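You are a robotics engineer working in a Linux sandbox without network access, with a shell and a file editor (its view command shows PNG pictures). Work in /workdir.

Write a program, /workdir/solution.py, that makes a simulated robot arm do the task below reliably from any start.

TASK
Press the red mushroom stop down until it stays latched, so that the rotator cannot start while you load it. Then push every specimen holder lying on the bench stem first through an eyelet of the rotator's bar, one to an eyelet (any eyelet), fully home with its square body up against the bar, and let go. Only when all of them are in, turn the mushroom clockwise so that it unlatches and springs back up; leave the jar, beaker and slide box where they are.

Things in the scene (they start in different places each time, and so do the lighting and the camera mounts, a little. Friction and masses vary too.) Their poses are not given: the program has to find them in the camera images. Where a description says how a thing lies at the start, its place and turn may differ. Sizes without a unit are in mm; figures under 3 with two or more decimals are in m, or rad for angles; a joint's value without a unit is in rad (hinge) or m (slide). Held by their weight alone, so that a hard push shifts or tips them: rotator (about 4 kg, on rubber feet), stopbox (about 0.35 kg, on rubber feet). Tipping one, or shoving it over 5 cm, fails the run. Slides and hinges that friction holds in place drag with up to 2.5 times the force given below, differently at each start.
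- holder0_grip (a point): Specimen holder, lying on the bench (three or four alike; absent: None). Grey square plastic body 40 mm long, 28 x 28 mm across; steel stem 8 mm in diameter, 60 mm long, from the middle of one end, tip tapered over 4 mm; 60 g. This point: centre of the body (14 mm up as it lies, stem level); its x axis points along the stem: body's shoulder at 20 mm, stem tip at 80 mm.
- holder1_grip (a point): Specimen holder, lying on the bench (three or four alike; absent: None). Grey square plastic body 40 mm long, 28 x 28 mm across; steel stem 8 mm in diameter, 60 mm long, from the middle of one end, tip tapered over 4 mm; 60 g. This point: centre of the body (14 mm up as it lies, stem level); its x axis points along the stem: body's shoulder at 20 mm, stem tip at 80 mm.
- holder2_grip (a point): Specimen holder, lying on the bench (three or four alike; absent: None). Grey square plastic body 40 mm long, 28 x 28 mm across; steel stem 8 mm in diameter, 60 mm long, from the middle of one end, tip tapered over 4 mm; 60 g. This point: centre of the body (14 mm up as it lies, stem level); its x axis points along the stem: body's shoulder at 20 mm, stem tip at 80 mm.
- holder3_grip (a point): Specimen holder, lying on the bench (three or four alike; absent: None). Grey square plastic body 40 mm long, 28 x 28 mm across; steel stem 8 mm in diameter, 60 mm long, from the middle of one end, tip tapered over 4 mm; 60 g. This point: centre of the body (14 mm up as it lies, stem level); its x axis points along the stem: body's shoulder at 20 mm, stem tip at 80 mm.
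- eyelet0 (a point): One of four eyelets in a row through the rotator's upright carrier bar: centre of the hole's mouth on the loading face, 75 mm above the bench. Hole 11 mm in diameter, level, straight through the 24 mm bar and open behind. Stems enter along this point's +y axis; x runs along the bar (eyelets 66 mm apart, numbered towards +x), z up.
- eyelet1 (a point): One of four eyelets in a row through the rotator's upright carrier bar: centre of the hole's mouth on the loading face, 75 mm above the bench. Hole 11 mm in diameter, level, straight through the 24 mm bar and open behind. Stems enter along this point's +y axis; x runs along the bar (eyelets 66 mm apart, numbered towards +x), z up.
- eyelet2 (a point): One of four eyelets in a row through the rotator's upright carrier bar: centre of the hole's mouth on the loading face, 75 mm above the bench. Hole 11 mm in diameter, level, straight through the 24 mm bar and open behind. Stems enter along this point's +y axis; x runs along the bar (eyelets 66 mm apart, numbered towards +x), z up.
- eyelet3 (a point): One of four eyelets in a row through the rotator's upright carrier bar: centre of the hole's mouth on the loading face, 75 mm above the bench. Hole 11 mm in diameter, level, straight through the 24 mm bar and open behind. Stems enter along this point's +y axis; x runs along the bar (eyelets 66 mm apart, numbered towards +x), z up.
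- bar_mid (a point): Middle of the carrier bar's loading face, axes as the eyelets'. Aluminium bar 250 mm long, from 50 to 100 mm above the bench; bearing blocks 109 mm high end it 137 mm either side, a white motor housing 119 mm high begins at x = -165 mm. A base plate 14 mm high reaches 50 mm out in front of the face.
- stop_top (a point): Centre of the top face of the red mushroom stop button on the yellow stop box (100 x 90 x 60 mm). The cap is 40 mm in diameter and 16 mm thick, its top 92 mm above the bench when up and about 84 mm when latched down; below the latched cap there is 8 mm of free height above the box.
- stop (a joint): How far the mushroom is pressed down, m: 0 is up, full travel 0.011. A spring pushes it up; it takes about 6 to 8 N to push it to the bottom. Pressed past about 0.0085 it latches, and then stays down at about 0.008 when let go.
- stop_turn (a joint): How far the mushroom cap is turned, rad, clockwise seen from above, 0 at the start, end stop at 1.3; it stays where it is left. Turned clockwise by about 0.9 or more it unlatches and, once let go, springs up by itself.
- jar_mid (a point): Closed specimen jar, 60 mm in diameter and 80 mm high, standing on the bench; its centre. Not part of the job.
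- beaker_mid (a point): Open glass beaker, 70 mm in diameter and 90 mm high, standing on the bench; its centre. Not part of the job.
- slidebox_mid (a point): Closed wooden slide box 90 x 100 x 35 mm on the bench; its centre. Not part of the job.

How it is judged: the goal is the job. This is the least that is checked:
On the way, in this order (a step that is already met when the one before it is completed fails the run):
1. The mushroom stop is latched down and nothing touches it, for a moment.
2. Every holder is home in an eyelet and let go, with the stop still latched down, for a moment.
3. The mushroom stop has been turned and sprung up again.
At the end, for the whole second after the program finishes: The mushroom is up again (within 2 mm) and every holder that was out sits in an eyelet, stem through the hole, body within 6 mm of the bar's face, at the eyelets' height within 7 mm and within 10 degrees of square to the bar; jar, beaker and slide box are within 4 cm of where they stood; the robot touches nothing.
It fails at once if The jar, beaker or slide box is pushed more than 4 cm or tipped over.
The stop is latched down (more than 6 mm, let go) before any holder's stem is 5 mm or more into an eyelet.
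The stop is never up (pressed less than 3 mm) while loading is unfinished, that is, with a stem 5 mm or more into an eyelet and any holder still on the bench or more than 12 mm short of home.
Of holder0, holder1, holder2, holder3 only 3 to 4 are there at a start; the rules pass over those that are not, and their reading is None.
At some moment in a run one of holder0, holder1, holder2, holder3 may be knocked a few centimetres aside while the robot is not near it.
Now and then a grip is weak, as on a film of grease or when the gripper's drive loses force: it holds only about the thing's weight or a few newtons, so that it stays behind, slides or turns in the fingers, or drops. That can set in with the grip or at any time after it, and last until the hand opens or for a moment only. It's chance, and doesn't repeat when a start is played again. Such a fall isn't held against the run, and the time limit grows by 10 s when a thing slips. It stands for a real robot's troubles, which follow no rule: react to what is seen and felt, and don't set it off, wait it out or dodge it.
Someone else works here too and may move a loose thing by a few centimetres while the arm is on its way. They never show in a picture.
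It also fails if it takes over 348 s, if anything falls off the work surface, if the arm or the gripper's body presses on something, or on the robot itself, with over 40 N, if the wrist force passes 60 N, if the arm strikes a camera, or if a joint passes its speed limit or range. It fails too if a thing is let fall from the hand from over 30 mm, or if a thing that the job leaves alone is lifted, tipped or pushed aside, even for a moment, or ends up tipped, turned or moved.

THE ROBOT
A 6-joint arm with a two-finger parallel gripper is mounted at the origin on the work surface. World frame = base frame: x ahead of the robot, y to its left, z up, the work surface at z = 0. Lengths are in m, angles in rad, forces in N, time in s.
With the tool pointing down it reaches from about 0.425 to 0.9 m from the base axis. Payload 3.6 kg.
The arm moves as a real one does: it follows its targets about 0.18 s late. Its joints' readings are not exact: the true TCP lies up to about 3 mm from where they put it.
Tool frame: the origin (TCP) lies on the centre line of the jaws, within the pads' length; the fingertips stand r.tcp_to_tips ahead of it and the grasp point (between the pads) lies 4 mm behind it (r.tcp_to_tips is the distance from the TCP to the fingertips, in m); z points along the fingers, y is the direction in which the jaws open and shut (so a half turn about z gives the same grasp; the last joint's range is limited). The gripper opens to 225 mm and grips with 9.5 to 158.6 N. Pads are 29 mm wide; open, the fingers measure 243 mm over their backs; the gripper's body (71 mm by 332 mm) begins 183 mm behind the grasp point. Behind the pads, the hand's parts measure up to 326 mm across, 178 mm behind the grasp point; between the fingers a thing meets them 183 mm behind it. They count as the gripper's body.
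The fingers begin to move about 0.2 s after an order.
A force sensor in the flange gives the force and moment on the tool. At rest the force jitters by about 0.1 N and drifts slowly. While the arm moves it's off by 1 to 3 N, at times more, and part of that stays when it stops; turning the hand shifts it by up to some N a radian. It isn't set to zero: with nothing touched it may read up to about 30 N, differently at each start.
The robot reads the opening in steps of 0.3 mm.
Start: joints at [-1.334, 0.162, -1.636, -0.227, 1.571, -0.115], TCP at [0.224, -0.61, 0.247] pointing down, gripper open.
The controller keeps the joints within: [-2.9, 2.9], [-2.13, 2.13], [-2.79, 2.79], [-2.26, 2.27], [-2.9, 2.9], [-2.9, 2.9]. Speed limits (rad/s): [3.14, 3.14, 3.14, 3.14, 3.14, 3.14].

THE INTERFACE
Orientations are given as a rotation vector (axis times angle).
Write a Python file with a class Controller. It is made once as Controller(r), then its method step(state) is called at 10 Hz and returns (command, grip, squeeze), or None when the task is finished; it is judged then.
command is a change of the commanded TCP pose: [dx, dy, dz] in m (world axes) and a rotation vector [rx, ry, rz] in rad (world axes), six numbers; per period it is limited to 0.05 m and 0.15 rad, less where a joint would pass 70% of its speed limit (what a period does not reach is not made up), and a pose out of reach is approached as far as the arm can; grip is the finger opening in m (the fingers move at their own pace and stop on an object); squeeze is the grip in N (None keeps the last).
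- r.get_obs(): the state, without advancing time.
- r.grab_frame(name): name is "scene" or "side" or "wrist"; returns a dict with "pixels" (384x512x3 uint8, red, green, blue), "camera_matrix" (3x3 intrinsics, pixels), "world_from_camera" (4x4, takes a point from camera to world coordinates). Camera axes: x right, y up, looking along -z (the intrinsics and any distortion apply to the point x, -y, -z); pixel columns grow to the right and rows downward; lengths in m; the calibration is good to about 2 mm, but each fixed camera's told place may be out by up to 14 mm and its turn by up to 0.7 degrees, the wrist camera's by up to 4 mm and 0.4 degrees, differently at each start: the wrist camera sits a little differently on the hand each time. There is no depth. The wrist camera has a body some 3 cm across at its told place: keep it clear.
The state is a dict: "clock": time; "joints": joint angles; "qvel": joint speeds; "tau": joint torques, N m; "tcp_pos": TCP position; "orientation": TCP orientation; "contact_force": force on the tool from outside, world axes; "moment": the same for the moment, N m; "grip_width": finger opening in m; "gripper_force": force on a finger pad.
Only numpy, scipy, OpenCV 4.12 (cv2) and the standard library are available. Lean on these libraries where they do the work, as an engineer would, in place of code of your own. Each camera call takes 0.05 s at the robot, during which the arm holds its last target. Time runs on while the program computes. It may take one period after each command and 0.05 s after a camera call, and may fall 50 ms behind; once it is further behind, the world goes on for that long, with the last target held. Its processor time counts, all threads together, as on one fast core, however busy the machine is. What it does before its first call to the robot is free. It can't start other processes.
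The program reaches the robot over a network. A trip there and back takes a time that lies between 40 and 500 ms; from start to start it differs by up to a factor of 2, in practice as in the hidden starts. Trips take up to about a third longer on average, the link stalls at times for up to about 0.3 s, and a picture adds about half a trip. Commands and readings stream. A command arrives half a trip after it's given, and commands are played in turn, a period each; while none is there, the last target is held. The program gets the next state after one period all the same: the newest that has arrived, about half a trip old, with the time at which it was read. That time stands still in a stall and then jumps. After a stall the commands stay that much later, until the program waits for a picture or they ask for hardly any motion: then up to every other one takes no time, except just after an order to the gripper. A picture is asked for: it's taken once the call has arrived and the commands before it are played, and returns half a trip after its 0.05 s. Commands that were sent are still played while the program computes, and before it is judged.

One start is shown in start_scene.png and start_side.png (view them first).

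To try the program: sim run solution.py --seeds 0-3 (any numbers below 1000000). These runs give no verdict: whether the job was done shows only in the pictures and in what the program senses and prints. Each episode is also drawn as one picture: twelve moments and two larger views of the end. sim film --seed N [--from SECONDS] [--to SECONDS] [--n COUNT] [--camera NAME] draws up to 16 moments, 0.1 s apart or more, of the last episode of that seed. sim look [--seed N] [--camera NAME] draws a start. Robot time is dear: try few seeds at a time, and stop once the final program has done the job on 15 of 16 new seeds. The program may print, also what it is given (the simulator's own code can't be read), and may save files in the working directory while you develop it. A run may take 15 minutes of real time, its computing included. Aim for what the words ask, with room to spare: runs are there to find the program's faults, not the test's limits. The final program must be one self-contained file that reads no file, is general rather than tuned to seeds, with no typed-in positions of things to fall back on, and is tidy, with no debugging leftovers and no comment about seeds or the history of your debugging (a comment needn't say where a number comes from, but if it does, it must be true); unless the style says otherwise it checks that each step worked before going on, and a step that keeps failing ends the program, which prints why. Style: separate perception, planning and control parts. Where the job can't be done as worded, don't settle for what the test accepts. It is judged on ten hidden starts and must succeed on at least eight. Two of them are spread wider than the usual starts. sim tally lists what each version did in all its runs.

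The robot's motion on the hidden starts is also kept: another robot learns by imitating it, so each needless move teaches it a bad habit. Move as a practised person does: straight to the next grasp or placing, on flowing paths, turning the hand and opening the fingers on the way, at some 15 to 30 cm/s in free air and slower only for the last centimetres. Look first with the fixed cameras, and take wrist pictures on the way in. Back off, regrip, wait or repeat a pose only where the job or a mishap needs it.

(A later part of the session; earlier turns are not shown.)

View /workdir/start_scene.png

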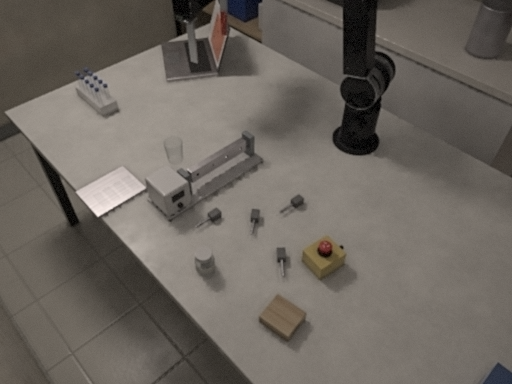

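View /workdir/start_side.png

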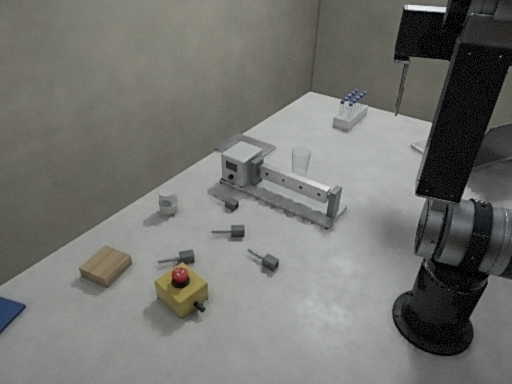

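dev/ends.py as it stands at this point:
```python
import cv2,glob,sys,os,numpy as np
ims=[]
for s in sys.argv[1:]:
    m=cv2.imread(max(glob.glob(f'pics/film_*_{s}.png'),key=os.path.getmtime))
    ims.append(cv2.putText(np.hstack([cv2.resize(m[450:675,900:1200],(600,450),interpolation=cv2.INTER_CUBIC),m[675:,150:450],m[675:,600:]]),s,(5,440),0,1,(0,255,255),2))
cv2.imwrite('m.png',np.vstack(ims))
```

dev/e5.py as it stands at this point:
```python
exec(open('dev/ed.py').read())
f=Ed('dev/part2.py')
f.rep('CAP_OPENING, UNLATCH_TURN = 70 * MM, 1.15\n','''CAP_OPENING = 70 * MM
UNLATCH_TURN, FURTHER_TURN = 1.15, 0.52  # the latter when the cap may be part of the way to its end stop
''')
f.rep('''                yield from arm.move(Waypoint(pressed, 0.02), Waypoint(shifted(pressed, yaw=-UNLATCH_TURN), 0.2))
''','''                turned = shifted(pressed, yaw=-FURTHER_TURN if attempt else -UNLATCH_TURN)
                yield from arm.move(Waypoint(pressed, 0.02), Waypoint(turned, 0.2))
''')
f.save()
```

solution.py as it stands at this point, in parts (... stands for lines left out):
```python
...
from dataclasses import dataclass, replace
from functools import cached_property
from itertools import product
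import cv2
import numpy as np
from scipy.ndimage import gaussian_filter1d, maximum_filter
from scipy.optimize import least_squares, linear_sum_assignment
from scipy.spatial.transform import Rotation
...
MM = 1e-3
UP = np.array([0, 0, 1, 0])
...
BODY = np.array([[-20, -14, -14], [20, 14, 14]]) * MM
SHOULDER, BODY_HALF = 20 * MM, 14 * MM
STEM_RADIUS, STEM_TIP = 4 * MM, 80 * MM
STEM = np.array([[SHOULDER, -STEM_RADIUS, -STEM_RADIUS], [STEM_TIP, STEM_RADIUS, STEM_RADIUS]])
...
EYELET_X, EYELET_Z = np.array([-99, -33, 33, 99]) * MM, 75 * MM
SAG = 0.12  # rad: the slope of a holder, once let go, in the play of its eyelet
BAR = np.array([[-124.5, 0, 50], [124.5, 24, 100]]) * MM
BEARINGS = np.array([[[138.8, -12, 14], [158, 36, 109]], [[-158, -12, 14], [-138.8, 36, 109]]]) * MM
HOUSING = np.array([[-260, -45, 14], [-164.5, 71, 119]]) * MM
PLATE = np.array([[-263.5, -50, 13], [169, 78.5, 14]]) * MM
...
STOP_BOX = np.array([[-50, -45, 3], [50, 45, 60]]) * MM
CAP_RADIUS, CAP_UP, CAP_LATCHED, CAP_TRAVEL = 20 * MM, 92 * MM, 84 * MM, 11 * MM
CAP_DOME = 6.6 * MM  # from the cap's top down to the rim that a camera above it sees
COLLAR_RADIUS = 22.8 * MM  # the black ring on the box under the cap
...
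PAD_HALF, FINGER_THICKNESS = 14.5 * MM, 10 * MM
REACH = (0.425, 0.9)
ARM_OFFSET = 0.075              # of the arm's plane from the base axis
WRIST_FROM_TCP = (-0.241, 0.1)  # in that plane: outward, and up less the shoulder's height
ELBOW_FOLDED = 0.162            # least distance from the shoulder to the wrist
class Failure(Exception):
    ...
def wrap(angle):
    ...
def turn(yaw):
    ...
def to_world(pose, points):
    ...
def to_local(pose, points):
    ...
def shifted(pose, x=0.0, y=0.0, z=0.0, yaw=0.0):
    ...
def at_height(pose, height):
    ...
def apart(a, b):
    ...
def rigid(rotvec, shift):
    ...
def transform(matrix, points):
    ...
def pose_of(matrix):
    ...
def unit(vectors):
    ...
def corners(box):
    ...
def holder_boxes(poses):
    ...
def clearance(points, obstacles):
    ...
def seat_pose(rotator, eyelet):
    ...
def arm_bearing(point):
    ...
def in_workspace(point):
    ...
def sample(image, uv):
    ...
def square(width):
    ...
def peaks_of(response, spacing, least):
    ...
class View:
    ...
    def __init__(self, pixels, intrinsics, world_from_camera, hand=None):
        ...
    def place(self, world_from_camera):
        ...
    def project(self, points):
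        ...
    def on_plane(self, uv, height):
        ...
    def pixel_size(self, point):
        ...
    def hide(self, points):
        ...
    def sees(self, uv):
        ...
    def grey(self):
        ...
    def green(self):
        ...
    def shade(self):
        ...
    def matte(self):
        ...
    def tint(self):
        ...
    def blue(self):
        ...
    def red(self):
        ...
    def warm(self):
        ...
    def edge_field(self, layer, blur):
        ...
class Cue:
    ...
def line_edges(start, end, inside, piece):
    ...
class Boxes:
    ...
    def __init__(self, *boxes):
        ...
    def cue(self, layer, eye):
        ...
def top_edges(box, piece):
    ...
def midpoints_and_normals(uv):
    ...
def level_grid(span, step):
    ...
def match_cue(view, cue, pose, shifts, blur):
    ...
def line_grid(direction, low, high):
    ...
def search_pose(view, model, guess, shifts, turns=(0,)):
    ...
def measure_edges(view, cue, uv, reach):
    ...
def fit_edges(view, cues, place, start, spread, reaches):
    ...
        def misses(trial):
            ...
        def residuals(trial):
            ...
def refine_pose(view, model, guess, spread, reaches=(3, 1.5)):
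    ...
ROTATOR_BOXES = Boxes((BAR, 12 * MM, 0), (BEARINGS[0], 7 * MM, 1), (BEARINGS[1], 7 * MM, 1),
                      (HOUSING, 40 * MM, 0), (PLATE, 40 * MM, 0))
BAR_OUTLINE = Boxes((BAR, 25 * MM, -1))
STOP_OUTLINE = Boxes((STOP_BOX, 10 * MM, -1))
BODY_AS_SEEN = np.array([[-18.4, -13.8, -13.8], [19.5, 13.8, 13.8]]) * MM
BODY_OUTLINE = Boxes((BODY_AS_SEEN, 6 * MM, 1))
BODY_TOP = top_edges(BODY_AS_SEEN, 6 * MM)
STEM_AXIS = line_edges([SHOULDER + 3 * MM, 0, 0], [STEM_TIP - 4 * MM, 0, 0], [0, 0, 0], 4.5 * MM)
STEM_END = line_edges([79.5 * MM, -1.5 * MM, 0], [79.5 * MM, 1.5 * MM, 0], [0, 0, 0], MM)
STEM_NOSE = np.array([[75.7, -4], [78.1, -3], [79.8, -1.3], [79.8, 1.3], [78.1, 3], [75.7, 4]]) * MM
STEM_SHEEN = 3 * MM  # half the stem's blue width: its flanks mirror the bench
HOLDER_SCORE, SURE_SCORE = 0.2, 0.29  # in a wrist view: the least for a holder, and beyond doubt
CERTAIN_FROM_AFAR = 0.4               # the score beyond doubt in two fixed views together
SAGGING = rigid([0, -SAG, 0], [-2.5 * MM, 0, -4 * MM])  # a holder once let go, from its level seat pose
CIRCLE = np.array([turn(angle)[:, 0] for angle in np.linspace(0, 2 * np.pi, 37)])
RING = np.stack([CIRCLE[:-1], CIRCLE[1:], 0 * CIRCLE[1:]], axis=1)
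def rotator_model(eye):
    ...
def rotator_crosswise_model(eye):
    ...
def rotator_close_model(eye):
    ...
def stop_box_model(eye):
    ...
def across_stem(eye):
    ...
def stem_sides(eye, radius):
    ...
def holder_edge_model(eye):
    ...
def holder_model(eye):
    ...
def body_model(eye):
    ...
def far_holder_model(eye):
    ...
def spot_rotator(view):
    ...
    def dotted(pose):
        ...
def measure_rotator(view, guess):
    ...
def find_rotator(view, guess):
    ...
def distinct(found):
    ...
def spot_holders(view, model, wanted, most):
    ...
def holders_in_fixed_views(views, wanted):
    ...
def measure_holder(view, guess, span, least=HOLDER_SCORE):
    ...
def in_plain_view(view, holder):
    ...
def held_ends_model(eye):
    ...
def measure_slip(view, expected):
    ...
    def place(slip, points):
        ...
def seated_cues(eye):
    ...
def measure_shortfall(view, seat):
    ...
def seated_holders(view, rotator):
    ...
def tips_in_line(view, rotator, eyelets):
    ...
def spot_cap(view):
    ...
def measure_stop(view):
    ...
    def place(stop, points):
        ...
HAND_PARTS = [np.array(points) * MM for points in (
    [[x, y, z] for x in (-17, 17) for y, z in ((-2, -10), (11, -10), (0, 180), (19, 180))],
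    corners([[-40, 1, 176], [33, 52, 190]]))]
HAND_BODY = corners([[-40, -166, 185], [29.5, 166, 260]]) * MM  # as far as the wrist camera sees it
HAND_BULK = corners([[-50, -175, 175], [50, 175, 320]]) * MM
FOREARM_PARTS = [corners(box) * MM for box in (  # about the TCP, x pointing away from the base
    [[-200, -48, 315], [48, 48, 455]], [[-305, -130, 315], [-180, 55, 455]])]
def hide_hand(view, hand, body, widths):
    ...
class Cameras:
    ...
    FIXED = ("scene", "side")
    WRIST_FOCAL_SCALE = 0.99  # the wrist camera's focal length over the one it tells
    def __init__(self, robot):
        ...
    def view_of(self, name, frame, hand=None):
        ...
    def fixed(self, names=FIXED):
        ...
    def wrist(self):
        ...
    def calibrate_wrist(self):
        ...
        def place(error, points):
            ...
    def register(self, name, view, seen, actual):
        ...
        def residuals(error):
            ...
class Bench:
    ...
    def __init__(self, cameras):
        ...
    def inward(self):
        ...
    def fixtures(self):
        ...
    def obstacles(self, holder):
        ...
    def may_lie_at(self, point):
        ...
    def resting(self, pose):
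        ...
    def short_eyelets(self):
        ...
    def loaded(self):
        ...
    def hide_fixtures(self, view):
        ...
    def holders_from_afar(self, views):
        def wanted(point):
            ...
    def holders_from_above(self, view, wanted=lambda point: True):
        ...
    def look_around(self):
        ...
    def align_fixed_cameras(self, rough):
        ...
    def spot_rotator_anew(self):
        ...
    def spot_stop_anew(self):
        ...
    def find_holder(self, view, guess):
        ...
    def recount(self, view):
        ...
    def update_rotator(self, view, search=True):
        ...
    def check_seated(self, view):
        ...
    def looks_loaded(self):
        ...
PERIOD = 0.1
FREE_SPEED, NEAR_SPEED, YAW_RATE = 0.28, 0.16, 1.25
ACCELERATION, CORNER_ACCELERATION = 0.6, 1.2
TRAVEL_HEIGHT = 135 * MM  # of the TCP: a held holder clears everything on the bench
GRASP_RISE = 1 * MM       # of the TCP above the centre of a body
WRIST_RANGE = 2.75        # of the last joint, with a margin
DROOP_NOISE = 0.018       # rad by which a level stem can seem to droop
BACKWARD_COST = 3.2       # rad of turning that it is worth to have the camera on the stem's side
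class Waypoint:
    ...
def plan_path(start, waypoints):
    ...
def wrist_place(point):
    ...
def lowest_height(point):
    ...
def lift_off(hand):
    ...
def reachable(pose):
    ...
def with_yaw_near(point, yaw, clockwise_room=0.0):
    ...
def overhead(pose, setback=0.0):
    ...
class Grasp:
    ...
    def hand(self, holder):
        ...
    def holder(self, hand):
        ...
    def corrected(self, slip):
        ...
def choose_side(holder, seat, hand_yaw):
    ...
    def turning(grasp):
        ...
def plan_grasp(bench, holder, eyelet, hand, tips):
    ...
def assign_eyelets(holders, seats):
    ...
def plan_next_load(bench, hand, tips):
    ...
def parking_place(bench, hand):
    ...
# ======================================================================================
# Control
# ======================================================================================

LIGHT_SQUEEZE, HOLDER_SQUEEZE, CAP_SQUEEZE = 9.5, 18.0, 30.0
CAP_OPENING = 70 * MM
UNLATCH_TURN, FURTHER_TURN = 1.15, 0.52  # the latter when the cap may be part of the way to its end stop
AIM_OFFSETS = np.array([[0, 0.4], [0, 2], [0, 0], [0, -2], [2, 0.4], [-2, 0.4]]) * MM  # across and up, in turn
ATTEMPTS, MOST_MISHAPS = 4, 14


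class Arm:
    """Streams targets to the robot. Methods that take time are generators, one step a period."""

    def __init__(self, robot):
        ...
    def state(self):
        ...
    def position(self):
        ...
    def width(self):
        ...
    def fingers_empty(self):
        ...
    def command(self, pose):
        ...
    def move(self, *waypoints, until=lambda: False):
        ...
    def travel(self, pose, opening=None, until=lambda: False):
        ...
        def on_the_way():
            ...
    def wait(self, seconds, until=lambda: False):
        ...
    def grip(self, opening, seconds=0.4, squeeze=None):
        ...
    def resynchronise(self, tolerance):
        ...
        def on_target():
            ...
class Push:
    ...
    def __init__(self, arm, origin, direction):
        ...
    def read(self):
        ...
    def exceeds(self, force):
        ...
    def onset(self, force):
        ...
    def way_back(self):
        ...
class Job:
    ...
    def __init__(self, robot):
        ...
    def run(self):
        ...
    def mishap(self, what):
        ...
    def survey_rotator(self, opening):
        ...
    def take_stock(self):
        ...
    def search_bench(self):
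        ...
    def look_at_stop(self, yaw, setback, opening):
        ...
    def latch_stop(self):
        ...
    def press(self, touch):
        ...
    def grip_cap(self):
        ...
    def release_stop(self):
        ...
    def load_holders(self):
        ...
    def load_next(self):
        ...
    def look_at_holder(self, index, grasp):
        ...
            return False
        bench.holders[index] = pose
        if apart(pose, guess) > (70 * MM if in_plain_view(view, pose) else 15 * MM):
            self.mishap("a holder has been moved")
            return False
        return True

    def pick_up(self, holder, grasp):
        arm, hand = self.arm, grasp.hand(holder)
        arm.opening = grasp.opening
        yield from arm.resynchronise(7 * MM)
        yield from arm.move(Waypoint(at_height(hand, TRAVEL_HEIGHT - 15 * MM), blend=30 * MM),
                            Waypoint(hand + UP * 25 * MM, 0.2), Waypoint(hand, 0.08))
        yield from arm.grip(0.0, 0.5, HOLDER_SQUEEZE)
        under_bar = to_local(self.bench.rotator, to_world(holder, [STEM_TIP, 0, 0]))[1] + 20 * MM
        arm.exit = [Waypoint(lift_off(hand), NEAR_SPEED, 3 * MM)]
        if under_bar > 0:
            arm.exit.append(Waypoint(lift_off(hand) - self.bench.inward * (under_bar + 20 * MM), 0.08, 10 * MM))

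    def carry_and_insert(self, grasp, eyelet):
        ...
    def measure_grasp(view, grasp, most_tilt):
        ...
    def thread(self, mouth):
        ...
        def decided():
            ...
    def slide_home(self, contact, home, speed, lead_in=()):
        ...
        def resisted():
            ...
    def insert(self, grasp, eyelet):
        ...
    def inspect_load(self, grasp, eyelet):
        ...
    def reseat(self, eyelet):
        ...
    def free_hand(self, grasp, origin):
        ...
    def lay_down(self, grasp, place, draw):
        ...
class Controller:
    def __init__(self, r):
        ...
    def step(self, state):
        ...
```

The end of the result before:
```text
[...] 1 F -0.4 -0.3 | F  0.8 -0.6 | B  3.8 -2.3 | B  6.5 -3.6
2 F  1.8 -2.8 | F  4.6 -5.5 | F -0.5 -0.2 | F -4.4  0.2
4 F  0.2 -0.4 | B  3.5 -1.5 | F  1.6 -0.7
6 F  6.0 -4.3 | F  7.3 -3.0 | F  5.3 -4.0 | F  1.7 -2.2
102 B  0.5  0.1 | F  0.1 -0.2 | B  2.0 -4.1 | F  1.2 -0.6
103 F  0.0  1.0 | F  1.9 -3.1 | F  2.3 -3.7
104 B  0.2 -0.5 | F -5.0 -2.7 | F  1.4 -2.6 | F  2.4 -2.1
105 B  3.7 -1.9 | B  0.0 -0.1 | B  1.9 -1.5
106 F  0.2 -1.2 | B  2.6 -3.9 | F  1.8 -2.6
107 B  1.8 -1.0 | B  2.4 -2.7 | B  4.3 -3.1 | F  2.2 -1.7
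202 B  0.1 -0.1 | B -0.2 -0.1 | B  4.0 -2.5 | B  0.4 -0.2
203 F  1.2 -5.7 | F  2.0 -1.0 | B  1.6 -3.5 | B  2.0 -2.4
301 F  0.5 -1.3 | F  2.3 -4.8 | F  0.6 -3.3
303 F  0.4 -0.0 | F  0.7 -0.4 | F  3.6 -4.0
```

```bash
cd /workdir && python3 - <<'E'
exec(open('dev/ed.py').read())
f=Ed('dev/part2.py')
f.span('AIM_OFFSETS = ','ATTEMPTS, MOST','''AIM_TRIM = [-0.7, -0.1]  # mm across and up, against the usual side force on a stem in an eyelet
AIM_OFFSETS = (np.array([[0, 0], [0, 2], [0, 0], [0, -2], [2, 0], [-2, 0]]) + AIM_TRIM) * MM  # tried in turn
''')
f.rep('''    def pick_up(self, holder, grasp):
''','''    def pick_up(self, holder, grasp):
        """Grip a holder, and plan the way up with it, out from under the bar if need be."""
''')
f.save()
E
cat dev/part1.py dev/part2.py > solution.py; md5sum solution.py; grep -n -i "seed\|debug\|todo\|pickle\|open(" solution.py; sim run solution.py --seeds 400-403 | grep -v "printed:\|drawn" && python3 dev/ends.py 400 401 402 403
```

View /workdir/m.png

```text
7a8a39a8737ce9cb74f6857a4535e232  solution.py
seed 400: ran (70.53 s, 0.42 s of it while the program computed)
  peaks (forces smoothed over 0.04 s; joint_speed as a share of its limit): {'wrist_N': 12.81, 'joint_speed': 0.52}; upsets: ['holder1 knocked at 50.0 s']
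    29.7 s: the stem did not go in
    Done: 4 holders are loaded and the stop is up.
seed 401: ran (58.28 s, 1.59 s of it while the program computed)
  peaks (forces smoothed over 0.04 s; joint_speed as a share of its limit): {'wrist_N': 11.65, 'joint_speed': 0.5}; upsets: ['stopbox was moved 19 mm at 6.3 s']
    Done: 3 holders are loaded and the stop is up.
seed 402: ran (57.3 s, 0.81 s of it while the program computed)
  peaks (forces smoothed over 0.04 s; joint_speed as a share of its limit): {'wrist_N': 11.51, 'joint_speed': 0.34}; upsets: ['stopbox was moved 20 mm at 6.6 s']
    Done: 3 holders are loaded and the stop is up.
seed 403: ran (70.08 s, 0.59 s of it while the program computed)
  peaks (forces smoothed over 0.04 s; joint_speed as a share of its limit): {'wrist_N': 13.22, 'joint_speed': 0.49}; upsets: ['stopbox was moved 28 mm at 6.6 s', 'holder0 knocked at 6.8 s']
    Done: 4 holders are loaded and the stop is up.
4 run
```

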